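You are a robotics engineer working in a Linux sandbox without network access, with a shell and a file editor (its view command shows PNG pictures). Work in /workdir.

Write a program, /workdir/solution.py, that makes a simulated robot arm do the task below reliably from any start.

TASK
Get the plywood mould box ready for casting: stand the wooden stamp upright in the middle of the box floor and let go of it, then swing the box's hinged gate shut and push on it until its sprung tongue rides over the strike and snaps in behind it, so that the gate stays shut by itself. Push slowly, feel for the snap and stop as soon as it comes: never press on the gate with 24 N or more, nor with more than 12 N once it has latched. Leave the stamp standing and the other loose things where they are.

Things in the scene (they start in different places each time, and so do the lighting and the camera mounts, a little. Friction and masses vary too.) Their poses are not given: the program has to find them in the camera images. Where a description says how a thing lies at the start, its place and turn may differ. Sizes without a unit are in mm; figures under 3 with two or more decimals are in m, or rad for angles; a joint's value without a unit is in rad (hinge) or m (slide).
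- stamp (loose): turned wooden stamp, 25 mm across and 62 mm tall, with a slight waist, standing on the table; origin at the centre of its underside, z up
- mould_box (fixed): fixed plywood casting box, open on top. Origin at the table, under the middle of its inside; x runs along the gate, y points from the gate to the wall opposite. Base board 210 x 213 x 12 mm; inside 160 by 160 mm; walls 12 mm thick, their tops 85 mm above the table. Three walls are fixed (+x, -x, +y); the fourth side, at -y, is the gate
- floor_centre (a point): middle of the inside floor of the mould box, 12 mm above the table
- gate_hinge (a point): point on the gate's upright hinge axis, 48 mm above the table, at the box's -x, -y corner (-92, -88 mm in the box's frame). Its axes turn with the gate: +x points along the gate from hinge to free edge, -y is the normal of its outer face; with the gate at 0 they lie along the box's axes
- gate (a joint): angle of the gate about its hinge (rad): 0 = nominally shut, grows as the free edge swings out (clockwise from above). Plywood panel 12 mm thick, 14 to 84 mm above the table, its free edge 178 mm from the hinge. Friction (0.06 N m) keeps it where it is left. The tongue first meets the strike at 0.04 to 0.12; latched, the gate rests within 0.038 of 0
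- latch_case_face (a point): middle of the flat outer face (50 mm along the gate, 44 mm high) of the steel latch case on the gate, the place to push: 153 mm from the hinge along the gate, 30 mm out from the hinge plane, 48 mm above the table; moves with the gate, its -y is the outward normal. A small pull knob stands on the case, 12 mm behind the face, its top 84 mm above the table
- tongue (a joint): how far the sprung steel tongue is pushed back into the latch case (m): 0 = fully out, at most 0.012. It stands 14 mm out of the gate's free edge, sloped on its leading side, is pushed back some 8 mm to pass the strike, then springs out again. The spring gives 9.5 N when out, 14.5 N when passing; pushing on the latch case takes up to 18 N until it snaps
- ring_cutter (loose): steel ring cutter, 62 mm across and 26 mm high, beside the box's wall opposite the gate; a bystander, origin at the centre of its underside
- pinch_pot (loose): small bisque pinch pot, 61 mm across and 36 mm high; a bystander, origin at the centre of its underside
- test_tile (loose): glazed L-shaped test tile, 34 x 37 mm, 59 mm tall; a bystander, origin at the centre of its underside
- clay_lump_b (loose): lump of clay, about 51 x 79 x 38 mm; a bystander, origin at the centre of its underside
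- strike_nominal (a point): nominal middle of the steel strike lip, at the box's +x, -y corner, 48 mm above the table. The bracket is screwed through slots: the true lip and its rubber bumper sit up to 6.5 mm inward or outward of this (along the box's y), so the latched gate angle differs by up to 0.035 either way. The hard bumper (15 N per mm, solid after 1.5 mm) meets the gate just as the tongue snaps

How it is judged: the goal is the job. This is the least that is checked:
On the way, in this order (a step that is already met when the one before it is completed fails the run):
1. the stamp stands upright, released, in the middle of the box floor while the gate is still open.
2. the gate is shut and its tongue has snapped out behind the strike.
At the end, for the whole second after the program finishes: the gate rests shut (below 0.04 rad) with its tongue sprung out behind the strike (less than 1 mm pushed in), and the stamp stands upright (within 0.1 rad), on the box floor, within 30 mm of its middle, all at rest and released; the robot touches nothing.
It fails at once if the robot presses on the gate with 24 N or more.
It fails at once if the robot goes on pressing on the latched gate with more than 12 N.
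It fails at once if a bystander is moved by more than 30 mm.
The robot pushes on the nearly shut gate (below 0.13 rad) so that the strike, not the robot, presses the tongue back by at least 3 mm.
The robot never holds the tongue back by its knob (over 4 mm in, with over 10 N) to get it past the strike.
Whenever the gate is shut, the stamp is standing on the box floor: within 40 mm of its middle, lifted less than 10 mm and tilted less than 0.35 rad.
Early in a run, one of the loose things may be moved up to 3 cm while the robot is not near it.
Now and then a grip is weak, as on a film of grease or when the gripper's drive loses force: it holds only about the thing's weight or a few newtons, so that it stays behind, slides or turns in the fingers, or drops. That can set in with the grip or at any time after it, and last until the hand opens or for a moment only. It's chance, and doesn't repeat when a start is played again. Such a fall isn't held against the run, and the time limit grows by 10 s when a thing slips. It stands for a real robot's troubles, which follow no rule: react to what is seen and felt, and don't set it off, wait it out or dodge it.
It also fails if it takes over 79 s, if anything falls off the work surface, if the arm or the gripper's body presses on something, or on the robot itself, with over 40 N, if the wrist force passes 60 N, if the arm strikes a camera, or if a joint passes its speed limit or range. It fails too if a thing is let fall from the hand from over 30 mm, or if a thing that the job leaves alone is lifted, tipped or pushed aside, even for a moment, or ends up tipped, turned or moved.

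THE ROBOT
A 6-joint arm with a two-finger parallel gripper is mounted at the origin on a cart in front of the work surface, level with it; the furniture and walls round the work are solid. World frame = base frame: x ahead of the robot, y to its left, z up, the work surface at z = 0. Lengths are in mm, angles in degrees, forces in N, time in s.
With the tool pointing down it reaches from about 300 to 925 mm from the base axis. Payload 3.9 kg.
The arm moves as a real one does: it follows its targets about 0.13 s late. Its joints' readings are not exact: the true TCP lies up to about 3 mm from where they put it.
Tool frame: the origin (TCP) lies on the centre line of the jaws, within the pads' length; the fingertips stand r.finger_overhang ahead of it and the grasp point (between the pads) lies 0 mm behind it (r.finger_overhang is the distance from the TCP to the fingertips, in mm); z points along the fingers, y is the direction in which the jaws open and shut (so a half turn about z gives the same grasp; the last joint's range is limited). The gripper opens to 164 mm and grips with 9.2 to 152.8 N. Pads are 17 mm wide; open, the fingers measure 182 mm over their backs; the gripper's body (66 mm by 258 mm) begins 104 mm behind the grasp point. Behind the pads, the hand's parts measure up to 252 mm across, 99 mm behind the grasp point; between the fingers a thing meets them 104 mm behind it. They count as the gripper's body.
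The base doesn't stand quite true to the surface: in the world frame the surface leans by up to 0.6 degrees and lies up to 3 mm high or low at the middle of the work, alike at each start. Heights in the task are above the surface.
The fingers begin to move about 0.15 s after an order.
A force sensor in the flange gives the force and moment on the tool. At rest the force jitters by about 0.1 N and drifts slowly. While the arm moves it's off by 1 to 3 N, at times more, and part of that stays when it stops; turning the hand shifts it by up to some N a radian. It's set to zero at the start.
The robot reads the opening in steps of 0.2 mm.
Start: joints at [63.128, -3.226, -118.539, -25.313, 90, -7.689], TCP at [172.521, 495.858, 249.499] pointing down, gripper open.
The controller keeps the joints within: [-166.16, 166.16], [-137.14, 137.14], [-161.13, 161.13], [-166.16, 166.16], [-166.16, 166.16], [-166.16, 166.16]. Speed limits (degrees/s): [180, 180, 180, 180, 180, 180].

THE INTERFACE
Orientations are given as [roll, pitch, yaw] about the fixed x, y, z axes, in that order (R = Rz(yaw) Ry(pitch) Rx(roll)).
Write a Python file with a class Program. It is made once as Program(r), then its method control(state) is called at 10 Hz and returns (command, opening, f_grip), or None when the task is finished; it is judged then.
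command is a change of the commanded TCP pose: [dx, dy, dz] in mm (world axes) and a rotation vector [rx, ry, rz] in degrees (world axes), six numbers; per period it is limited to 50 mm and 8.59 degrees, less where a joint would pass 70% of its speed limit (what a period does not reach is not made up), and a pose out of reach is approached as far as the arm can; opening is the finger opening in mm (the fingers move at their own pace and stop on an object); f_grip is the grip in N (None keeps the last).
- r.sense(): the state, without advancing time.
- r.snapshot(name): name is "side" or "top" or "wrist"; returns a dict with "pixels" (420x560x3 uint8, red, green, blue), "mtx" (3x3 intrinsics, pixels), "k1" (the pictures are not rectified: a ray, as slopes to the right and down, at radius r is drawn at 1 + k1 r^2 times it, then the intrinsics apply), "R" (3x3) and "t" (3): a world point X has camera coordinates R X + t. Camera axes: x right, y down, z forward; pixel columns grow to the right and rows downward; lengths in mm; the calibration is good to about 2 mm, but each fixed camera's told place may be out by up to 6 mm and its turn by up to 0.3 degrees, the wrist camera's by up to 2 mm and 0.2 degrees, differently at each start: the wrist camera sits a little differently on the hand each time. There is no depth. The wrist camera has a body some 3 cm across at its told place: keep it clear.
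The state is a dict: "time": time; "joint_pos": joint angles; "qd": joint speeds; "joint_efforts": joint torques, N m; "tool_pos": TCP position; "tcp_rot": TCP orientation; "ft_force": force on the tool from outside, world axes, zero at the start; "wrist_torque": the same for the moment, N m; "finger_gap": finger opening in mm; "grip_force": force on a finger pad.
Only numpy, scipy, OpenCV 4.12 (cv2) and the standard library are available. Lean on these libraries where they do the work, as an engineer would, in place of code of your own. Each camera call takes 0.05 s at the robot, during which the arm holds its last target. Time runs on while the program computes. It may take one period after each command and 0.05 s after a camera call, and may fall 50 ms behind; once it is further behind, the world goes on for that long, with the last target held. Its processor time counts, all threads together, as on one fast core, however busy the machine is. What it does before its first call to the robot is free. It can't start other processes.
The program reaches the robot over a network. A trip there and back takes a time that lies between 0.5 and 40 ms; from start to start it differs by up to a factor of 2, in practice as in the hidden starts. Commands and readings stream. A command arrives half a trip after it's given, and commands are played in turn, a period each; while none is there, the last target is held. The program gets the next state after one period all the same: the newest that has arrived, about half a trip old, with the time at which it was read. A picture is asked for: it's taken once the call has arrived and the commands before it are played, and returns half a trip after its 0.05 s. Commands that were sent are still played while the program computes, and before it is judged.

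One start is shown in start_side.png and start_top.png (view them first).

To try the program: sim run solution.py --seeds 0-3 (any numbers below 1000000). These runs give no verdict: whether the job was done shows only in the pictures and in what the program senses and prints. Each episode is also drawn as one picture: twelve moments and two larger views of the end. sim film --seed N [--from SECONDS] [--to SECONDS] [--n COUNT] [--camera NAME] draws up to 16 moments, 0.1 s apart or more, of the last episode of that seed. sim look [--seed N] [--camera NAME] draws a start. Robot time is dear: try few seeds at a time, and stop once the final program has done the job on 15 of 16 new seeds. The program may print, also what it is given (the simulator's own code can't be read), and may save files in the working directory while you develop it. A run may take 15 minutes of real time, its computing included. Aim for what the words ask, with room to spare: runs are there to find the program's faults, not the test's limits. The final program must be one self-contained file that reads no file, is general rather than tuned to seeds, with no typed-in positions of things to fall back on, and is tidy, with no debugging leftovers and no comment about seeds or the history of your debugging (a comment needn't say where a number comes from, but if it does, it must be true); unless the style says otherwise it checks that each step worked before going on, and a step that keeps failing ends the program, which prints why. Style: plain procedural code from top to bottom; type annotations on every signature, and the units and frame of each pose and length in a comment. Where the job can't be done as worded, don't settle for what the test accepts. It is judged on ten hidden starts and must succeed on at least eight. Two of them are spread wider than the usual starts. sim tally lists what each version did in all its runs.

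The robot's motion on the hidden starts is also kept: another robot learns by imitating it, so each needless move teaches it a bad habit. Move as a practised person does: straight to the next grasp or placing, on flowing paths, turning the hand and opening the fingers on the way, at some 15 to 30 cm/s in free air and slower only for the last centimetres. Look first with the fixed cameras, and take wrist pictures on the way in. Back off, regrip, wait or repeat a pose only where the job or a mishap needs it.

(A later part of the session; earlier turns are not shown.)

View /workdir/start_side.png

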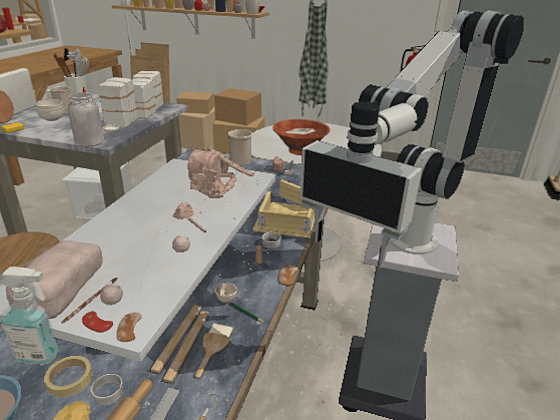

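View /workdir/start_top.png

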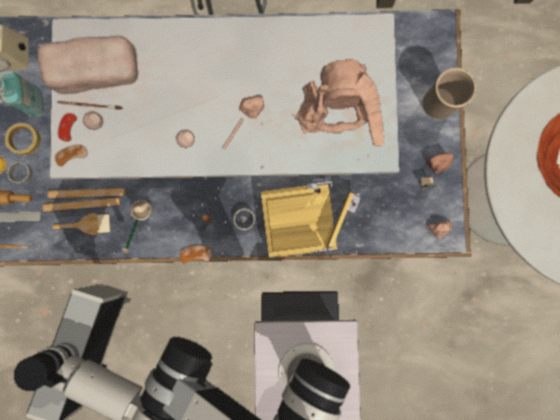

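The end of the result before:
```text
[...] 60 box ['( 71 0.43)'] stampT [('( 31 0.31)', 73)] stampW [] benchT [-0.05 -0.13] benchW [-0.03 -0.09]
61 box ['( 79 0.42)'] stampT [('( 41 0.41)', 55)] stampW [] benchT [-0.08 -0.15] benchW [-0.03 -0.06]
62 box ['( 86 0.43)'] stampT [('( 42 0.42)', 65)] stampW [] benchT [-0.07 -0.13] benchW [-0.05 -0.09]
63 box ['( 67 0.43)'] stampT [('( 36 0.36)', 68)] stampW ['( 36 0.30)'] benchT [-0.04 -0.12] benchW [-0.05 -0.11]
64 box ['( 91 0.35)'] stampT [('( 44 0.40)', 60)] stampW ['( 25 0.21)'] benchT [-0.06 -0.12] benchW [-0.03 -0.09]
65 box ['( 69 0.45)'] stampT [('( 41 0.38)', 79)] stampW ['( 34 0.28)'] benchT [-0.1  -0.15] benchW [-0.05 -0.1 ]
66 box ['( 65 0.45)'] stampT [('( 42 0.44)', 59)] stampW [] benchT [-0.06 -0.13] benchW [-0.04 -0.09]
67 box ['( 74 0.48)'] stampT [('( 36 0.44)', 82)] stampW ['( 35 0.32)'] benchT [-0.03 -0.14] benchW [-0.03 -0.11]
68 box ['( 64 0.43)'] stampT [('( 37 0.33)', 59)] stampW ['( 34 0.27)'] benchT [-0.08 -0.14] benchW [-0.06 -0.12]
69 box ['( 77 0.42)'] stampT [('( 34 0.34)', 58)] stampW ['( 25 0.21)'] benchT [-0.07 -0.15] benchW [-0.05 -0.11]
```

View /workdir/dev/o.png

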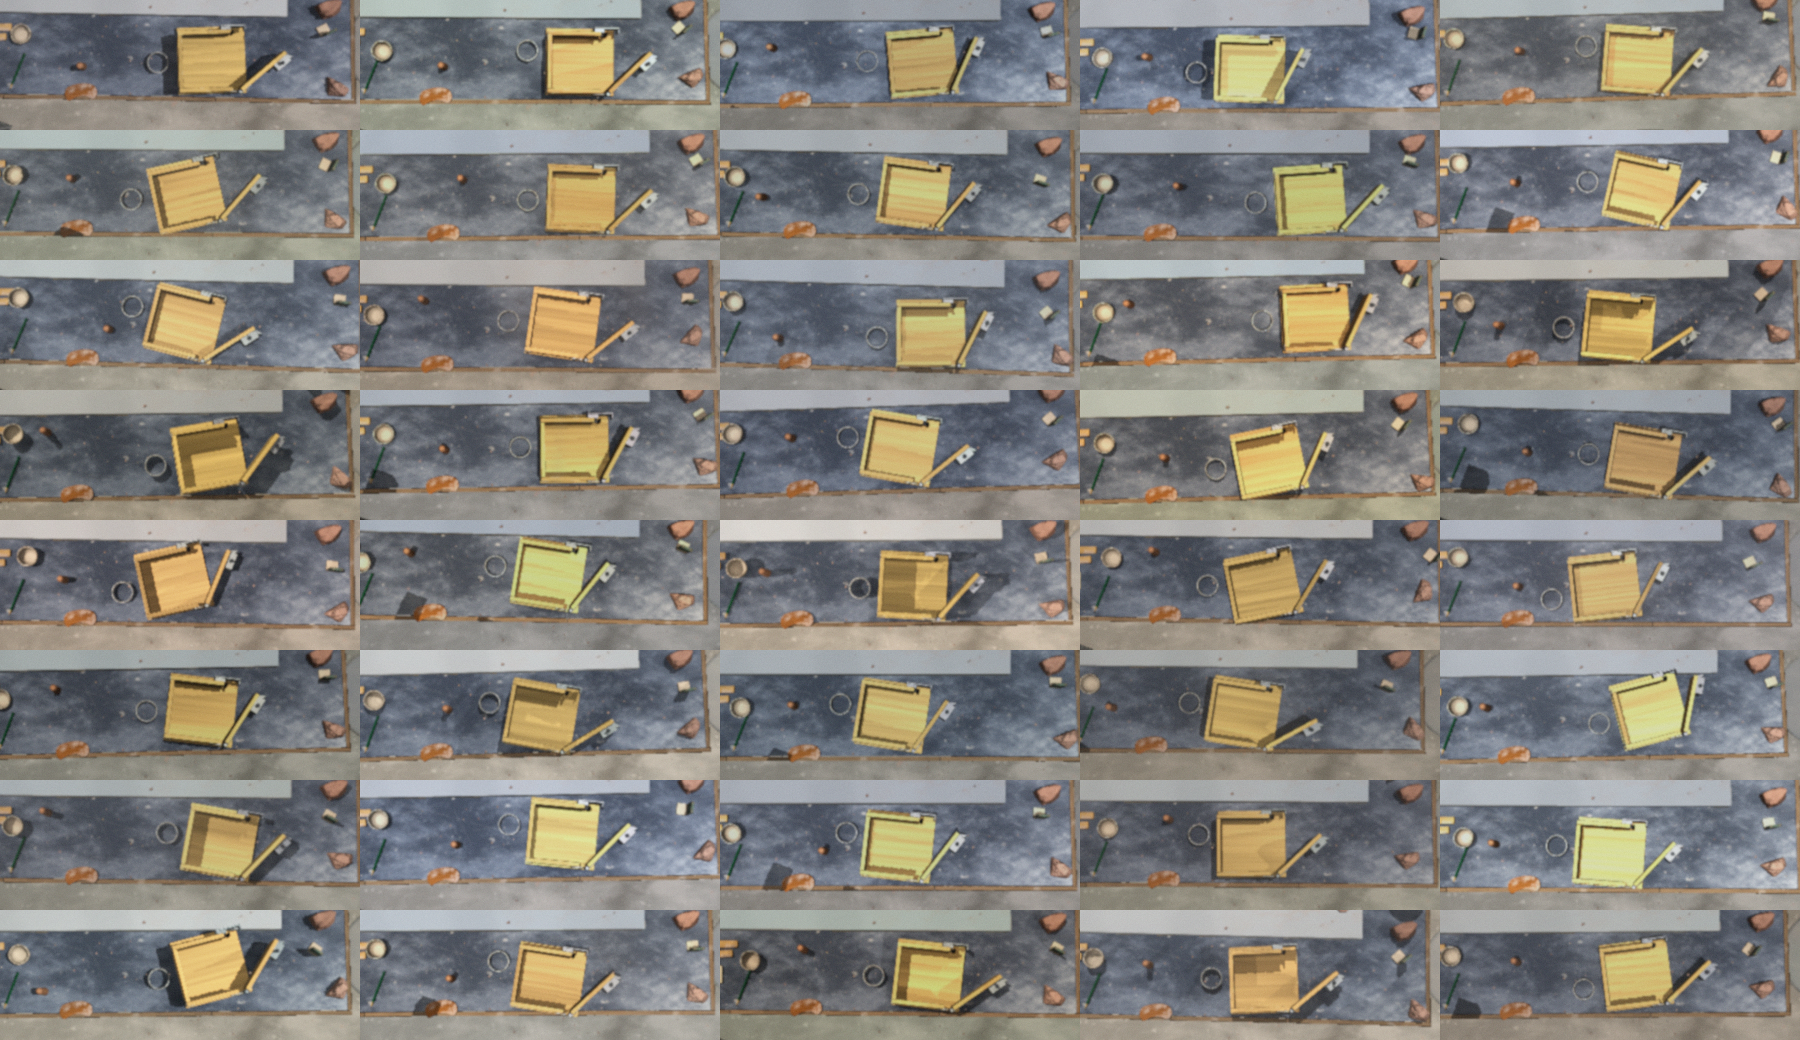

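```bash
cd /workdir; cat > solution.py <<'E'
"""Stand the stamp in the mould box, then push the gate shut until its latch snaps.

Units are mm, N and s; angles are in rad unless a comment says otherwise.
Frames:
  world  the robot's base, z up from the work surface
  box    on the table under the middle of the box, x along the shut gate, y away from it
  gate   on the table under the hinge, x towards the free edge, -y outward
  stamp  in the middle of its underside, z towards its head
  tool   at the TCP, z along the fingers, y along the jaws' travel, wrist camera on the +x side
Every function that moves the arm is a generator: it yields one command per control period.
"""
from dataclasses import dataclass, field
from itertools import product
from typing import Any, Callable, Generator

import cv2
import numpy as np
from scipy.integrate import cumulative_trapezoid
from scipy.interpolate import BSpline
from scipy.optimize import least_squares
from scipy.spatial.transform import Rotation

Array = np.ndarray
Command = tuple[Array, float, float]    # pose change (mm, degrees, world), opening (mm), grip (N)
Motion = Generator[Command, dict, Any]
Pose = tuple[Array, Rotation]           # TCP position (mm) and orientation, world
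Via = tuple[Array, float]               # control point (mm, world) and the top speed there (mm/s)


def block(x: tuple[float, float], y: tuple[float, float], z: tuple[float, float]) -> Array:
    """The corners of a cuboid with these extents (mm, in the caller's frame)."""
    return np.array(list(product(x, y, z)), float)


def turned(profile: list[tuple[float, float]]) -> Array:
    """Points on a solid turned about z from (height, radius) pairs (mm, stamp frame)."""
    around = np.linspace(0, 2 * np.pi, 16, endpoint=False)
    return np.array([(r * np.cos(a), r * np.sin(a), z) for z, r in profile for a in around])


# The things, as convex solids.
BASE_BOARD = block((-98, 112), (-118, 95), (0, 12))             # mm, box frame
WALLS = [block((-92, -80), (-66, 92), (12, 85)),                # mm, box frame
         block((80, 92), (-66, 92), (12, 85)),
         block((-92, 92), (80, 92), (12, 85))]
HINGE = np.array([-92.0, -88.0, 0.0])                           # mm, box frame
GATE_PANEL = block((2, 178), (-6, 6), (14, 84))                 # mm, gate frame
STAMP_SOLIDS = [turned([(0, 12), (10, 12.5), (30, 10.5), (45, 7.5)]),       # mm, stamp frame
                turned([(45, 7.5), (53, 9.8), (58, 8.8), (62, 5.5)])]
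FLOOR_Z = 12.0              # mm, world: the box floor
STAMP_MIDDLE = 30.0         # mm, stamp frame z: the point by which the stamp is located
LYING_Z = 11.2              # mm above its support: that point when the stamp lies
LYING_DIP = 0.05            # how far the head of a lying stamp points below the horizontal
STAMP_TAPER = 0.088         # mm of grip width lost per mm towards the head
LATCHED_ANGLE = 0.055       # largest gate angle, as measured, that counts as shut

# Seeing.
HAND_ROW = 250              # px: the gripper's body fills the wrist picture below this row
STAMP_HUE = 36.0            # degrees, in the colour plane of take_picture
MIN_MATCH = 0.65            # least overlap of a model's silhouette with its colour patch

# Moving.
PERIOD = 0.1                # s
CRUISE = 280.0              # mm/s
ACCELERATION = 700.0        # mm/s^2, along and across the path
BRAKING = 450.0             # mm/s^2
TURN_RATE = 0.9             # rad/s, mean over a turn
BUMP = 12.0                 # N: a change this large within 0.3 s is an unplanned contact
UP = np.array([0.0, 0.0, 1.0])
TRAVEL_Z = 160.0            # mm, world: TCP height at which a held stamp clears the walls
TRIES = 5

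# Handling the stamp.
GRIP = 15.0                 # N
OPENING = 52.0              # mm
NARROW_OPENING = 40.0       # mm, across a lying stamp
LONG_OPENING = 78.0         # mm, over the ends of a lying stamp
GRASP_HEIGHT = 43.0         # mm, stamp frame z of the TCP: the stamp hangs below the fingertips
EMPTY_GAP = 14.0            # mm: fingers closer than this hold nothing
PLACE_TOLERANCE = 18.0      # mm from the middle of the floor

# Pushing the gate.
PUSH_POINT = np.array([153.0, -39.0, 54.0])     # mm, gate frame: TCP with fingers on the case face
OVER_GATE_Z = 125.0         # mm, world: TCP height at which the fingertips clear the gate
FREE_ANGLE = 0.15           # the tongue cannot touch the strike above this gate angle
SWING_SPEED = 150.0         # mm/s
FEEL_SPEED = 14.0           # mm/s, until the tongue meets the strike
PRESS_SPEED = 4.5           # mm/s, while the strike presses the tongue back
SEAT_SPEED = 3.0            # mm/s, from the strike's edge to the bumper
PRESS_LIMIT = 21.5          # N
SEAT_FORCE = 4.0            # N: the gate is against its bumper
SIDE_GIVE = 0.025           # mm per N and period, across the push


class Failure(Exception):
    """The job cannot go on; the message says why."""


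@dataclass
class Arm:
    robot: Any
    state: dict
    pos: Array              # mm, world: commanded TCP position
    rot: Rotation           # world: commanded TCP orientation
    opening: float          # mm: commanded finger opening
    velocity: Array         # mm/s, world: commanded
    forces: list[Array] = field(default_factory=list)   # N, world: one reading per period


@dataclass
class Picture:
    calibration: dict
    hue: Array              # degrees
    chroma: Array
    rows: int               # px: how many rows, from the top, show the scene


@dataclass
class Stamp:
    middle: Array           # mm, world
    heading: float | None   # world azimuth from foot to head if it lies, None if it stands


@dataclass
class Scene:
    grey: Array             # where grey lies in the colour plane under this start's light
    split_hue: float        # degrees: the stamp's wood is redder than this, the plywood yellower
    box: Array              # x, y (mm, world), yaw about world z, gate angle
    stamp: Stamp
    home: Pose              # where the arm hides nothing from the fixed cameras
    clearing: Array         # mm, world: a free place on the table


# ---------------------------------------------------------------- geometry

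def spin(yaw: float) -> Array:
    """The matrix of a turn about z."""
    return cv2.Rodrigues(yaw * UP)[0]


def level(azimuth: float) -> Array:
    """The horizontal unit vector at this world azimuth."""
    return np.array([np.cos(azimuth), np.sin(azimuth), 0.0])


def at_height(point: Array, z: float) -> Array:
    """The point's x and y at height z (mm, world)."""
    return np.array([point[0], point[1], z])


def apart(a: Array, b: Array) -> float:
    """The horizontal distance (mm) between two world points."""
    return float(np.hypot(a[0] - b[0], a[1] - b[1]))


def pointing_down(yaw: float) -> Rotation:
    """The world orientation of the tool pointing down, its x axis at this azimuth."""
    return Rotation.from_euler("xyz", [np.pi, 0, yaw])


def working_yaw(box: Array) -> float:
    """The tool's world yaw with the jaws along the shut gate and the camera towards the box."""
    return box[2] + np.pi / 2


def from_box(box: Array, points: Array) -> Array:
    """Box-frame points in the world (mm)."""
    return points @ spin(box[2]).T + at_height(box, 0)


def to_box(box: Array, points: Array) -> Array:
    """World points in the box frame (mm)."""
    return (points - at_height(box, 0)) @ spin(box[2])


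def from_gate(box: Array, angle: float, points: Array) -> Array:
    """Gate-frame points in the world (mm), with the gate at this angle."""
    return from_box(box, points @ spin(-angle).T + HINGE)


def support_z(box: Array, point: Array) -> float:
    """The height (mm, world) of what lies under a world point: the base board or the table."""
    local = to_box(box, point)[:2]
    on_board = np.all((local > BASE_BOARD[0, :2]) & (local < BASE_BOARD[-1, :2]))
    return FLOOR_Z if on_board else 0.0


def box_solids(box: Array) -> list[Array]:
    """The base board, the walls and the gate (mm, world)."""
    fixed = [from_box(box, solid) for solid in [BASE_BOARD, *WALLS]]
    return [*fixed, from_gate(box, box[3], GATE_PANEL)]


def stamp_solids(stamp: Stamp) -> list[Array]:
    """The stamp's body and head (mm, world)."""
    turn = np.eye(3)
    if stamp.heading is not None:
        turn = spin(stamp.heading) @ cv2.Rodrigues(np.array([0, np.pi / 2 + LYING_DIP, 0]))[0]
    return [(solid - STAMP_MIDDLE * UP) @ turn.T + stamp.middle for solid in STAMP_SOLIDS]


def distance_outside(polygons: list[Array], points: Array) -> Array:
    """Signed distance of 2D points from a union of convex anticlockwise polygons."""
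    distances = []
    for corners in polygons:
        edges = np.roll(corners, -1, axis=0) - corners
        normals = edges[:, ::-1] * [1, -1] / np.linalg.norm(edges, axis=1, keepdims=True)
        distances.append((points @ normals.T - np.sum(corners * normals, axis=1)).max(axis=1))
    return np.min(distances, axis=0)


def hull(points: Array) -> Array:
    """The convex hull of 2D points, anticlockwise."""
    return points[cv2.convexHull(points.astype(np.float32), returnPoints=False)[:, 0]]


def finger_room(box: Array, point: Array, yaw: float, opening: float) -> float:
    """The gap (mm) between the box's uprights and open fingers at a world point and yaw."""
    back = opening / 2 + 9      # mm, tool y of a finger's back
    corners = block((-10, 10), (-back, back), (0, 0)) @ spin(yaw).T + point
    uprights = [hull(solid[:, :2]) for solid in box_solids(box)[1:]]
    return float(distance_outside(uprights, corners[:, :2]).min())


# ---------------------------------------------------------------- seeing

def colour_plane(pixels: Array) -> Array:
    """log(red/green) and log(green/blue) of each pixel: shade leaves these as they are."""
    logs = cv2.LUT(cv2.GaussianBlur(pixels, (3, 3), 0), np.log(np.arange(8, 264, dtype=np.float32)))
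    return cv2.transform(logs, np.array([[1.0, -1.0, 0.0], [0.0, 1.0, -1.0]]))


def to_picture(shot: dict, grey: Array, rows: int) -> Picture:
    """A snapshot as hue and chroma about grey."""
    red, yellow = cv2.split(colour_plane(shot["pixels"][:rows]) - grey)
    chroma, hue = cv2.cartToPolar(red, yellow, angleInDegrees=True)
    return Picture(shot, hue, chroma, rows)


def take_picture(arm: Arm, scene: Scene, camera: str) -> Picture:
    """A new picture from one camera."""
    shot = arm.robot.snapshot(camera)
    return to_picture(shot, scene.grey, HAND_ROW if camera == "wrist" else len(shot["pixels"]))


def project(picture: Picture, points: Array) -> Array:
    """Where world points (mm) are drawn (px)."""
    camera = picture.calibration
    local = points @ camera["R"].T + camera["t"]
    slopes = local[:, :2] / local[:, 2:]
    slopes *= 1 + camera["k1"] * np.sum(slopes ** 2, axis=1, keepdims=True)
    return slopes @ camera["mtx"][:2, :2].T + camera["mtx"][:2, 2]


def unproject(picture: Picture, pixels: Array, z: float) -> Array:
    """The world points (mm) at height z that are drawn at these pixels."""
    camera = picture.calibration
    slopes = cv2.undistortPoints(np.reshape(pixels, (-1, 1, 2)).astype(float), camera["mtx"],
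                                 np.array([camera["k1"], 0.0, 0.0, 0.0]))
    rays = cv2.convertPointsToHomogeneous(slopes)[:, 0] @ camera["R"]
    eye = -camera["R"].T @ camera["t"]
    return eye + rays * (z - eye[2]) / rays[:, 2:]


def opened(mask: Array, size: int) -> Array:
    """The mask without what is thinner than size (px)."""
    disc = cv2.getStructuringElement(cv2.MORPH_ELLIPSE, (size, size))
    return cv2.morphologyEx(mask.astype(np.uint8), cv2.MORPH_OPEN, disc)


def plywood_mask(picture: Picture, split_hue: float) -> Array:
    """The pixels with the box's colour."""
    return opened((picture.chroma > 0.2) & (picture.hue > split_hue) & (picture.hue < 115), 3)


def stamp_mask(picture: Picture, split_hue: float) -> Array:
    """The pixels with the stamp's colour."""
    return opened((picture.chroma > 0.17) & (picture.hue > 10) & (picture.hue < split_hue), 5)


def contours(mask: Array) -> list[Array]:
    """The outlines (px) of the mask's patches."""
    return [c[:, 0] for c in cv2.findContours(mask, cv2.RETR_EXTERNAL, cv2.CHAIN_APPROX_NONE)[0]]


def silhouette(picture: Picture, solids: list[Array]) -> list[Array]:
    """One polygon (px) for each convex solid (mm, world)."""
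    return [hull(project(picture, solid)) for solid in solids]


def match(picture: Picture, mask: Array, solids: list[Array]) -> float:
    """Intersection over union of the mask and the solids' silhouette, in a window around it."""
    polygons = silhouette(picture, solids)
    corners = np.vstack(polygons)
    margin = 0.2 * np.ptp(corners, axis=0).min() + 2
    low = np.maximum(corners.min(axis=0) - margin, 0).astype(int)
    high = np.maximum(corners.max(axis=0) + margin, 0).astype(int) + 1
    seen = mask[low[1]:high[1], low[0]:high[0]]
    if not seen.any():
        return 0.0
    drawn = np.zeros_like(seen)
    for polygon in polygons:
        cv2.fillConvexPoly(drawn, np.round((polygon - low) * 16).astype(np.int32), 1, shift=4)
    return np.count_nonzero(drawn & seen) / np.count_nonzero(drawn | seen)


def fit_outline(picture: Picture, outline: Array, model: Callable[[Array], list[Array]],
                guess: Array, spread: Array) -> Array:
    """The model parameters, near the guess, whose silhouette runs along the outline (px)."""
    size = np.array(picture.hue.shape[::-1])
    outline = outline[np.all((outline > 1) & (outline < size - 2), axis=1)]
    outline = outline[::len(outline) // 150 + 1]

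    def misfit(change: Array) -> Array:
        polygons = silhouette(picture, model(guess + change * spread))
        return np.r_[distance_outside(polygons, outline) + 0.5, change]

    change = np.zeros(len(guess))
    for scale in (4.0, 1.0):    # px: first draw the model in, then disregard stray points
        change = least_squares(misfit, change + 1e-3, loss="cauchy", f_scale=scale,
                               x_scale="jac", xtol=1e-2, ftol=1e-3, max_nfev=15).x
    return guess + change * spread


def refine_box(picture: Picture, split_hue: float, box: Array) -> Array:
    """The box pose and gate angle that fit this picture best, starting from box."""
    mask = plywood_mask(picture, split_hue)
    outline = np.vstack([np.empty((0, 2)), *contours(mask)])
    near = np.abs(distance_outside(silhouette(picture, box_solids(box)), outline)) < 20
    return fit_outline(picture, outline[near], box_solids, box, np.array([8.0, 8.0, 0.03, 0.05]))


def find_box(top: Picture) -> tuple[Array, float]:
    """The box pose with its gate angle, and the hue that parts plywood from stamp."""
    best, found = 0.0, None
    for outline in contours(opened(plywood_mask(top, STAMP_HUE + 15), 15)):
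        ground = unproject(top, outline, FLOOR_Z)[:, :2].astype(np.float32)
        centre, sides, degrees = cv2.minAreaRect(ground)
        if not 170 < min(sides) <= max(sides) < 260:
            continue
        patch = cv2.fillPoly(np.zeros(top.hue.shape, np.uint8), [outline], 1)
        split_hue = (float(np.median(top.hue[patch > 0])) + STAMP_HUE) / 2
        mask = plywood_mask(top, split_hue)
        for yaw in np.radians(degrees) + np.pi / 2 * np.arange(-2, 2):
            origin = centre - (spin(yaw) @ BASE_BOARD.mean(axis=0))[:2]
            angles = np.arange(0.2, 1.7, 0.04)
            along = np.linspace([60, 0, 80], [175, 0, 80], 12)      # mm, gate frame
            guess = np.r_[origin, yaw, 0.0]
            lines = np.array([project(top, from_gate(guess, a, along)) for a in angles], np.float32)
            beside = cv2.GaussianBlur((mask & ~patch).astype(np.float32), (0, 0), 1.5)
            guess[3] = angles[cv2.remap(beside, lines, None, cv2.INTER_LINEAR).sum(axis=1).argmax()]
            score = match(top, mask, box_solids(guess))
            if score > best:
                best, found = score, (guess, split_hue)
    if best < MIN_MATCH:
        raise Failure("the mould box is not to be seen")
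    return refine_box(top, found[1], found[0]), found[1]


def fit_stamp(picture: Picture, outline: Array, guess: Stamp) -> Stamp:
    """The stamp, standing or lying as guessed, fitted to an outline (px)."""
    lies = guess.heading is not None

    def posed(values: Array) -> Stamp:
        return Stamp(at_height(values, guess.middle[2]), values[2] if lies else None)

    start = np.array([*guess.middle[:2], guess.heading] if lies else guess.middle[:2])
    return posed(fit_outline(picture, outline, lambda values: stamp_solids(posed(values)),
                             start, np.array([20.0, 20.0, 0.5])[:len(start)]))


def stamp_guesses(picture: Picture, box: Array, outline: Array) -> list[Stamp]:
    """A standing and two lying stamps for an outline (px), or none if its size is wrong."""
    ground = unproject(picture, outline, STAMP_MIDDLE)
    (x, y), sides, degrees = cv2.minAreaRect(ground[:, :2].astype(np.float32))
    if not (12 < min(sides) < 38 and max(sides) < 90):
        return []
    centre = np.array([x, y, STAMP_MIDDLE])
    under = support_z(box, centre)
    pixel = project(picture, centre[None])
    heading = np.radians(degrees + (90 if sides[1] > sides[0] else 0))
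    lying = unproject(picture, pixel, under + LYING_Z)[0]
    return [Stamp(unproject(picture, pixel, under + STAMP_MIDDLE)[0], None),
            Stamp(lying, heading), Stamp(lying, heading + np.pi)]


def find_stamp(picture: Picture, scene: Scene, reach: float) -> Stamp | None:
    """The stamp in a picture from above, within reach (mm) of where it was last known."""
    mask = stamp_mask(picture, scene.split_hue)
    best, found = MIN_MATCH, None
    for outline in contours(mask):
        for guess in stamp_guesses(picture, scene.box, outline):
            if (apart(guess.middle, scene.stamp.middle) < reach
                    and match(picture, mask, stamp_solids(guess)) > best - 0.2):
                stamp = fit_stamp(picture, outline, guess)
                score = match(picture, mask, stamp_solids(stamp))
                if score > best:
                    best, found = score, stamp
    return found


def survey(arm: Arm) -> Scene:
    """Find the box and the standing stamp with the fixed cameras."""
    shots = [arm.robot.snapshot(camera) for camera in ("top", "side")]
    grey = np.median(colour_plane(shots[0]["pixels"])[::4, ::4], axis=(0, 1))
    top, side = [to_picture(shot, grey, len(shot["pixels"])) for shot in shots]
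    box, split_hue = find_box(top)
    top_mask, side_mask = stamp_mask(top, split_hue), stamp_mask(side, split_hue)
    best, stamp = 0.0, None
    for outline in contours(top_mask):
        for guess in stamp_guesses(top, box, outline)[:1]:
            # The two cameras may disagree by several mm.
            shifted = [Stamp(guess.middle + [dx, dy, 0], None)
                       for dx, dy in product((-8, 0, 8), (-12, 0, 12))]
            score = match(top, top_mask, stamp_solids(guess))
            if score > 0.4:
                score *= max(match(side, side_mask, stamp_solids(s)) for s in shifted)
                if score > best:
                    best, stamp = score, guess
    if best < 0.2:
        raise Failure("the stamp is not to be seen")
    outward = at_height(stamp.middle, 0) - at_height(box, 0)
    clearing = at_height(box, 0) + outward * min(1.0, 300 / np.linalg.norm(outward))
    return Scene(grey, split_hue, box, stamp, (arm.pos, arm.rot), clearing)


# ---------------------------------------------------------------- moving

def step(arm: Arm, pos: Array, rot: Rotation) -> Motion:
    """Command this TCP pose (mm, world) for one period."""
    change = np.r_[pos - arm.pos, (rot * arm.rot.inv()).as_rotvec(degrees=True)]
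    arm.pos, arm.rot, arm.velocity = pos, rot, change[:3] / PERIOD
    arm.state = yield change, arm.opening, GRIP
    arm.forces.append(arm.state["ft_force"])


def hold(arm: Arm, seconds: float, until: Callable[[], bool] = lambda: False) -> Motion:
    """Keep the pose for this long, or until the condition is met."""
    for _ in range(round(seconds / PERIOD)):
        if until():
            return
        yield from step(arm, arm.pos, arm.rot)


def plan(arm: Arm, route: list[Via], rot: Rotation, end_speed: float) -> list[Pose]:
    """One pose per period along a spline that carries on from the arm's present motion."""
    speed = np.linalg.norm(arm.velocity)
    start = [(arm.pos, max(speed, route[0][1]))]
    if speed > 20:
        lead = min(0.15, 0.4 * np.linalg.norm(route[0][0] - arm.pos) / speed)     # s
        start.append((arm.pos + lead * arm.velocity, start[0][1]))
    controls = np.array([[*point, top] for point, top in start + route])
    degree = min(2, len(controls) - 1)
    knots = np.r_[[0] * degree, np.linspace(0, 1, len(controls) - degree + 1), [1] * degree]
    samples = BSpline(knots, controls, degree)(np.linspace(0, 1, 240))
    points, top_speed = samples[:, :3], samples[:, 3]
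    length = np.r_[0, np.cumsum(np.linalg.norm(np.diff(points, axis=0), axis=1) + 1e-6)]
    tangents = np.gradient(points, length, axis=0)
    curvature = np.linalg.norm(np.gradient(tangents, length, axis=0), axis=1)

    squared = np.minimum(top_speed ** 2, ACCELERATION / (curvature + 1e-9))
    squared[[0, -1]] = speed ** 2, end_speed ** 2
    gain, loss = 2 * ACCELERATION * length, 2 * BRAKING * length
    squared = np.minimum(np.minimum.accumulate(squared - gain) + gain,
                         np.minimum.accumulate((squared + loss)[::-1])[::-1] - loss)
    speeds = np.sqrt(np.maximum(squared, 1e-6))
    times = np.r_[0, np.cumsum(2 * np.diff(length) / (speeds[1:] + speeds[:-1]))]

    turn = (rot * arm.rot.inv()).as_rotvec()
    turning = 0.8 * times[-1]       # s: the hand has turned before it arrives
    needed = np.linalg.norm(turn) / TURN_RATE
    if needed > turning:
        times, turning = times * needed / turning, needed
    ticks = np.arange(PERIOD, times[-1] + PERIOD, PERIOD)
    positions = np.column_stack([np.interp(ticks, times, axis) for axis in points.T])
    share = (1 - np.cos(np.pi * np.minimum(ticks / turning, 1))) / 2
    return list(zip(positions, Rotation.from_rotvec(np.outer(share, turn)) * arm.rot))


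def force_change(arm: Arm) -> float:
    """How much the force (N) has changed in the last 0.3 s."""
    return float(np.linalg.norm(arm.forces[-1] - arm.forces[-4:][0]))


def move(arm: Arm, route: list[Via], rot: Rotation, end_speed: float = 0.0,
         until: Callable[[], bool] = lambda: False) -> Motion:
    """Follow the route, turning to rot (world); return whether the condition cut it short."""
    arm.forces = arm.forces[-1:]
    for pos, turn in plan(arm, route, rot, end_speed):
        yield from step(arm, pos, turn)
        if until():
            return True
        if force_change(arm) > BUMP:
            yield from step(arm, arm.state["tool_pos"], arm.rot)
            raise Failure("the hand ran into something")
    return False


def fast(*points: Array) -> list[Via]:
    """A route at cruising speed by these control points (mm, world)."""
    return [(point, CRUISE) for point in points]


def touch_down(arm: Arm, above: list[Via], goal: Array, rot: Rotation) -> Motion:
    """Come in by the route above and sink to where contact is felt, near goal (mm, world)."""
    def touching() -> bool:
        return arm.pos[2] < goal[2] + 45 and arm.forces[-1][2] - arm.forces[-4:][0][2] > 5

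    speed = 8.0     # mm/s
    if not (yield from move(arm, above + [(goal + 5 * UP, 60.0)], rot, speed, touching)):
        free = arm.state["ft_force"][2]
        while arm.pos[2] > goal[2] - 7 and arm.state["ft_force"][2] - free < 2.5:
            yield from step(arm, arm.pos - speed * PERIOD * UP, rot)
    yield from step(arm, at_height(arm.pos, arm.state["tool_pos"][2]), rot)


def close_on_stamp(arm: Arm) -> Motion:
    """Close the fingers; return whether they hold something."""
    arm.opening = 0.0
    yield from hold(arm, 1.2, lambda: arm.state["grip_force"] > 0.8 * GRIP or dropped(arm))
    return not dropped(arm)


def dropped(arm: Arm) -> bool:
    """Whether the fingers have closed on nothing."""
    return arm.state["finger_gap"] < EMPTY_GAP


def let_go(arm: Arm) -> Motion:
    """Open the fingers until they are off the stamp."""
    gap = arm.state["finger_gap"]       # mm
    arm.opening = gap + 22
    yield from hold(arm, 1.0, lambda: arm.state["finger_gap"] > gap + 4)


# ---------------------------------------------------------------- the stamp

def look_for_stamp(arm: Arm, scene: Scene, reach: float) -> bool:
    """Update the stamp from a wrist picture, if it shows within reach (mm) of its last place."""
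    stamp = find_stamp(take_picture(arm, scene, "wrist"), scene, reach)
    scene.stamp = stamp or scene.stamp
    return stamp is not None


def roomiest_yaw(scene: Scene, yaws: Array, opening: float) -> float | None:
    """The first of these tool yaws (world) at which the open fingers clear the box."""
    return next((yaw for yaw in yaws
                 if finger_room(scene.box, scene.stamp.middle, yaw, opening) > 2), None)


def pick_up(arm: Arm, scene: Scene) -> Motion:
    """Come down on the standing stamp, looking on the way, and grip it; return whether it is held."""
    arm.opening = OPENING
    yaws = working_yaw(scene.box) + np.radians([0, -30, 30, -60, 60, -90])
    yaw = roomiest_yaw(scene, yaws, OPENING)
    if yaw is None:
        raise Failure("the stamp stands where the fingers cannot reach it")
    rot = pointing_down(yaw)

    def grasp() -> Array:
        return scene.stamp.middle + (GRASP_HEIGHT - STAMP_MIDDLE) * UP

    def descent() -> list[Via]:
        return fast(grasp() + 65 * UP, grasp() + 30 * UP) + [(grasp(), 80.0)]

    if apart(arm.pos, grasp()) > 100:
        # Coming in from behind keeps the stamp out of the gripper body's shadow in the picture.
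        behind = at_height(grasp(), 190) - 20 * level(yaw)
        yield from move(arm, fast(behind) + descent(), rot, until=lambda: arm.pos[2] < 165)
        seen = look_for_stamp(arm, scene, 60)
        yield from move(arm, descent(), rot, until=lambda: arm.pos[2] < grasp()[2] + 75)
        seen = look_for_stamp(arm, scene, 60) or seen
        if not seen or scene.stamp.heading is not None:
            return False
    if (yield from move(arm, descent()[-2:] if arm.pos[2] < grasp()[2] + 80 else descent(), rot,
                        until=lambda: force_change(arm) > 6)):
        return False
    return (yield from close_on_stamp(arm))


def put_in_box(arm: Arm, scene: Scene) -> Motion:
    """Carry the held stamp to the middle of the floor and let go; return whether it got there."""
    rot = pointing_down(working_yaw(scene.box))
    gap = arm.state["finger_gap"]       # mm
    away = apart(arm.pos, scene.box)    # mm
    over = at_height(scene.box, TRAVEL_Z)
    lift = at_height(arm.pos, TRAVEL_Z)
    route = fast(lift, over + (lift - over) * min(0.5, 100 / away), over, over - 80 * UP)
    yield from move(arm, route, rot, CRUISE / 2,
                    lambda: dropped(arm) or apart(arm.pos, scene.box) < 15 and arm.pos[2] > 110)
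    if dropped(arm):
        return False
    scene.box = refine_box(take_picture(arm, scene, "wrist"), scene.split_hue, scene.box)
    slid = np.clip((gap - arm.state["finger_gap"] - 0.25) / STAMP_TAPER, 0, 30)     # mm
    goal = at_height(scene.box, FLOOR_Z + GRASP_HEIGHT + slid)
    yield from touch_down(arm, fast(at_height(goal, (goal[2] + arm.pos[2]) / 2)), goal, rot)
    if dropped(arm):
        return False
    yield from let_go(arm)
    scene.stamp = Stamp(at_height(scene.box, FLOOR_Z + STAMP_MIDDLE), None)
    return True


def stands_in_middle(scene: Scene) -> bool:
    """Whether the stamp, as last seen, stands where it should."""
    return scene.stamp.heading is None and apart(scene.stamp.middle, scene.box) < PLACE_TOLERANCE


def leave_box(arm: Arm, scene: Scene) -> Motion:
    """Rise and set off for the gate; return whether the stamp is seen standing in its place."""
    route = fast(at_height(arm.pos, 100), at_height(arm.pos, OVER_GATE_Z + 10)) + gate_route(scene.box)
    yield from move(arm, route, arm.rot, until=lambda: apart(arm.pos, scene.box) > 45)
    return look_for_stamp(arm, scene, 100) and stands_in_middle(scene)


def find_again(arm: Arm, scene: Scene) -> Motion:
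    """After a mishap, hover over the stamp until it is seen close below and at rest."""
    yaw = working_yaw(scene.box)
    arm.opening = OPENING
    for _ in range(TRIES):
        hover = at_height(scene.stamp.middle, TRAVEL_Z) - 30 * level(yaw)
        rise = fast(at_height(arm.pos, TRAVEL_Z)) if arm.pos[2] < OVER_GATE_Z else []
        yield from move(arm, rise + fast(hover), pointing_down(yaw))
        for _ in range(10):
            yield from hold(arm, 0.2)
            before = scene.stamp
            seen = look_for_stamp(arm, scene, 250)
            if not seen or apart(before.middle, scene.stamp.middle) < 2:
                break
        if seen and apart(scene.stamp.middle, hover + 30 * level(yaw)) < 40:
            return
        if not seen:
            yield from move(arm, fast(scene.home[0]), scene.home[1])
            scene.stamp = find_stamp(take_picture(arm, scene, "top"), scene, 400) or scene.stamp
    raise Failure("the stamp is lost from sight")


def clearing_azimuth(scene: Scene) -> float:
    """The world azimuth from the box to the clearing: the bench is free along this line."""
    return float(np.arctan2(scene.clearing[1] - scene.box[1], scene.clearing[0] - scene.box[0]))


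def half_turned(yaw: float, near: float) -> float:
    """The yaw, give or take half turns, that is closest to near."""
    return near + (yaw - near + np.pi / 2) % np.pi - np.pi / 2


def grip_lying(arm: Arm, scene: Scene, rot: Rotation, height: float) -> Motion:
    """Grip the lying stamp with the fingertips just off its support, which they touch when
    the TCP is at this height (mm) above it; return whether the stamp is held."""
    goal = scene.stamp.middle + (height - LYING_Z) * UP
    yield from move(arm, fast(at_height(goal, OVER_GATE_Z)), rot)
    yield from touch_down(arm, [(goal + 30 * UP, 100.0)], goal, rot)
    if arm.pos[2] > goal[2] + 9:
        return False
    yield from step(arm, arm.pos + 1.5 * UP, rot)
    return (yield from close_on_stamp(arm))


def bring_to_clearing(arm: Arm, scene: Scene) -> Motion:
    """Lay the fallen stamp in the clearing, along the line on which there is room to tilt the hand."""
    line = clearing_azimuth(scene)
    for askew, opening in ((0.0, NARROW_OPENING), (np.pi / 2, LONG_OPENING), (0.5, OPENING), (-0.5, OPENING)):
        yaw = roomiest_yaw(scene, np.array([half_turned(scene.stamp.heading + askew, line - 0.5)]), opening)
        if yaw is not None:
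            break
    else:
        raise Failure("the stamp lies where the fingers cannot reach it")
    arm.opening = opening
    under = support_z(scene.box, scene.stamp.middle)
    if not (yield from grip_lying(arm, scene, pointing_down(yaw), arm.robot.finger_overhang)):
        return
    rot = pointing_down(line - (np.pi / 2 if opening == LONG_OPENING else 0))
    goal = at_height(scene.clearing, arm.pos[2] - under)
    high = fast(at_height(arm.pos, OVER_GATE_Z))
    yield from move(arm, high, arm.rot, until=lambda: dropped(arm))
    if not dropped(arm):
        yield from move(arm, fast(at_height(goal, OVER_GATE_Z)), rot, until=lambda: dropped(arm))
    if not dropped(arm):
        yield from touch_down(arm, fast(goal + 30 * UP), goal, rot)
        yield from let_go(arm)
    scene.stamp = Stamp(at_height(arm.pos, LYING_Z), line)


def stand_up(arm: Arm, scene: Scene) -> Motion:
    """Grip the lying stamp with the hand leaning over its head, turn it upright and stand it down."""
    heading = scene.stamp.heading
    jaw_axis = level(heading + np.pi / 2)
    leaning = (Rotation.from_rotvec(np.pi / 4 * jaw_axis)
               * pointing_down(half_turned(heading, clearing_azimuth(scene))))
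    arm.opening = NARROW_OPENING
    if not (yield from grip_lying(arm, scene, leaning, 14.0)):
        return
    upright = Rotation.from_rotvec(-(np.pi / 2 + LYING_DIP) * jaw_axis) * leaning
    goal = at_height(arm.pos, STAMP_MIDDLE)
    yield from move(arm, fast(goal + 15 * UP), leaning)
    yield from move(arm, fast(goal + 20 * UP), upright, until=lambda: dropped(arm))
    if not dropped(arm):
        yield from touch_down(arm, [], goal, upright)
        yield from let_go(arm)
        yield from move(arm, fast(arm.pos - 40 * upright.apply(UP) + 40 * UP), upright)
    scene.stamp = Stamp(goal, None)


def can_stand_up(scene: Scene) -> bool:
    """Whether the lying stamp has room around it for the tilted hand."""
    line = clearing_azimuth(scene)
    return (apart(scene.stamp.middle, scene.clearing) < 45
            and abs(half_turned(scene.stamp.heading, line) - line) < 0.5)


def place_stamp(arm: Arm, scene: Scene) -> Motion:
    """Get the stamp standing in the middle of the box floor."""
    for _ in range(2 * TRIES):
        if scene.stamp.heading is not None:
            yield from (stand_up if can_stand_up(scene) else bring_to_clearing)(arm, scene)
        elif not (yield from pick_up(arm, scene)):
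            print("The stamp was not gripped; looking for it again.")
        elif not (yield from put_in_box(arm, scene)):
            print("The stamp slipped out of the fingers; looking for it again.")
            scene.stamp = Stamp(at_height(arm.state["tool_pos"], STAMP_MIDDLE), None)
        elif (yield from leave_box(arm, scene)):
            return
        else:
            print("The stamp is not standing in its place; looking for it again.")
        yield from find_again(arm, scene)
        if stands_in_middle(scene):
            return
    raise Failure("the stamp could not be stood in the box")


# ---------------------------------------------------------------- the gate

def gate_route(box: Array) -> list[Via]:
    """Over the gate, down outside the latch case and round with it until nearly shut."""
    outside = from_gate(box, box[3] + 0.17, PUSH_POINT)
    over = at_height(outside, OVER_GATE_Z)
    first = max(box[3] + 0.02, FREE_ANGLE + 0.04)
    angles = np.linspace(first, FREE_ANGLE, int((first - FREE_ANGLE) / 0.1) + 2)
    speeds = np.interp(angles, [FREE_ANGLE, FREE_ANGLE + 0.25, first - 0.15, first],
                       [FEEL_SPEED * 2, SWING_SPEED, SWING_SPEED, SWING_SPEED / 2])
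    inward = at_height(box, OVER_GATE_Z) - over
    return (fast(over + 50 * inward / np.linalg.norm(inward), over, outside)
            + [(from_gate(box, a, PUSH_POINT), v) for a, v in zip(angles, speeds)])


def press_latch(arm: Arm, box: Array) -> Motion:
    """Push the nearly shut gate on by feel; return whether the latch snapped."""
    normal = level(box[2] + np.pi / 2)
    angle, peak, passed = FREE_ANGLE, 0.0, False
    zero = np.mean(arm.forces[-2:], axis=0)
    while angle > -0.15:
        force = arm.state["ft_force"] - zero        # N, world
        push = -force @ normal
        if np.linalg.norm(force) > PRESS_LIMIT:
            return False
        peak = max(peak, push)
        passed = passed or (peak > 7 and push < 0.7 * peak)
        if passed and push > SEAT_FORCE:
            return True
        speed = SEAT_SPEED if passed else PRESS_SPEED if peak > 2.5 else FEEL_SPEED
        turn = speed * PERIOD / PUSH_POINT[0]
        advance = from_gate(box, angle - turn, PUSH_POINT) - from_gate(box, angle, PUSH_POINT)
        # Yielding across the push keeps friction on the fingers from adding to the force.
        give = SIDE_GIVE * (force + push * normal)
        angle -= turn
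        yield from step(arm, arm.pos + advance + give, arm.rot)
    return False


def shut_gate(arm: Arm, scene: Scene) -> Motion:
    """Swing the gate to with closed fingers, latch it, withdraw and check the result."""
    rot = pointing_down(working_yaw(scene.box))
    arm.opening = 0.0
    route = gate_route(scene.box)
    for _ in range(3):
        yield from move(arm, route, rot, FEEL_SPEED)
        snapped = yield from press_latch(arm, scene.box)
        clear = arm.pos - 18 * level(working_yaw(scene.box))
        yield from step(arm, arm.pos + 0.1 * (clear - arm.pos), rot)
        arm.forces = arm.forces[-1:]
        for pos, turn in plan(arm, fast(clear, at_height(clear, 110)), rot, 0.0):
            yield from step(arm, pos, turn)
        picture = take_picture(arm, scene, "wrist")
        scene.box = refine_box(picture, scene.split_hue, np.r_[scene.box[:3], 0.03])
        if snapped and scene.box[3] < LATCHED_ANGLE:
            scene.stamp = find_stamp(picture, scene, 60)
            if scene.stamp is None or not stands_in_middle(scene):
                raise Failure("the gate is latched, but the stamp is not seen standing in its place")
            return
        print("The gate has not latched; pushing again.")
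        route = gate_route(scene.box)[1:]
    raise Failure("the gate would not latch")


# ---------------------------------------------------------------- the job

def job(robot: Any, state: dict) -> Motion:
    """The whole task, from the first look to the last."""
    rot = Rotation.from_euler("xyz", state["tcp_rot"], degrees=True)
    arm = Arm(robot, state, state["tool_pos"], rot, state["finger_gap"], np.zeros(3), [state["ft_force"]])
    try:
        scene = survey(arm)
        yield from place_stamp(arm, scene)
        yield from shut_gate(arm, scene)
        print("Done: the stamp stands in the box and the gate is latched.")
    except Failure as failure:
        print(f"Stopped: {failure}.")


class Program:
    def __init__(self, r: Any) -> None:
        cv2.setNumThreads(1)
        self.robot = r
        self.job: Motion | None = None

    def control(self, state: dict) -> Command | None:
        try:
            if self.job is None:
                self.job = job(self.robot, state)
                return next(self.job)
            return self.job.send(state)
        except StopIteration:
            return None
E
cat > dev/off.py <<'E'
import sys,time;sys.path[:0]=['dev','.']
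from lib import *
import solution as S, types
cv2.setNumThreads(1)
def draw(p,solids,im,f):
    for q in S.silhouette(p,solids): cv2.polylines(im,[((q+.5)*f*16-8).astype('i4')],True,(255,0,0),1,cv2.LINE_AA,4)
def arm(d): return types.SimpleNamespace(robot=types.SimpleNamespace(snapshot=lambda n:d[n]),pos=0,rot=0)
if __name__=='__main__':
    log,pics=pickle.load(open('data/ex1.pkl','rb'))
    t=time.time();sc=S.survey(arm(pics[0][2]));print(sc.box,sc.stamp,sc.split_hue,time.time()-t)
    ims=[]
    for tag,st,d in pics:
        if tag in('start','at','grip','lift','placed','gatelow','low','near'):continue
        t=time.time();p=S.take_picture(arm(d),sc,'wrist');t1=time.time()
        b=sc.box.copy()
        if tag in('latched','end'): b[3]=.03
        b=S.refine_box(p,sc.split_hue,b);t2=time.time()
        s=S.find_stamp(p,sc,60 if tag in('mv','above') else 1000);t3=time.time()
        print(tag,b.round(3).tolist(),s,s and round(S.match(p,S.stamp_mask(p,sc.split_hue),S.stamp_solids(s)),2),'%.3f %.3f %.3f'%(t1-t,t2-t1,t3-t2))
        im=d['wrist']['pixels'][:260].copy();f=1.7
        im=cv2.resize(im,None,fx=f,fy=f,interpolation=cv2.INTER_CUBIC)
        if tag not in('mv','above'):draw(p,S.box_solids(b),im,f)
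        if s:draw(p,S.stamp_solids(s),im,f)
        ims.append(im)
    cv2.imwrite('dev/o.png',np.vstack([np.hstack(ims[i:i+2]) for i in range(0,8,2)])[...,::-1])
E
OMP_NUM_THREADS=1 python3 dev/off.py
```

View /workdir/dev/o.png

```text
[475.48 -14.9   -0.25   0.88] Stamp(middle=array([477.61, 328.78,  30.  ]), heading=None) 52.502925872802734 0.037865638732910156
mv [475.479, -14.898, -0.249, 0.877] Stamp(middle=array([474.07, 326.87,  30.  ]), heading=None) 0.86 0.001 0.006 0.005
mv [475.479, -14.898, -0.249, 0.877] Stamp(middle=array([474.15, 326.95,  30.  ]), heading=None) 0.92 0.001 0.005 0.005
above [475.479, -14.898, -0.249, 0.877] Stamp(middle=array([473.31, 327.34,  30.  ]), heading=None) 0.93 0.002 0.005 0.005
overbox [474.409, -14.965, -0.246, 0.877] Stamp(middle=array([453.92, -37.36,  42.  ]), heading=None) 0.73 0.002 0.019 0.030
left [475.073, -15.103, -0.245, 0.877] Stamp(middle=array([473.92, -18.33,  42.  ]), heading=None) 0.95 0.002 0.022 0.006
gate [472.893, -12.887, -0.246, 0.881] Stamp(middle=array([475.21, -14.  ,  42.  ]), heading=None) 0.9 0.002 0.024 0.037
latched [475.92, -16.793, -0.253, -0.032] Stamp(middle=array([474.38, -15.33,  42.  ]), heading=None) 0.95 0.002 0.026 0.006
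end [471.335, -14.977, -0.249, -0.032] Stamp(middle=array([474.59, -15.51,  42.  ]), heading=None) 0.93 0.002 0.023 0.006
```

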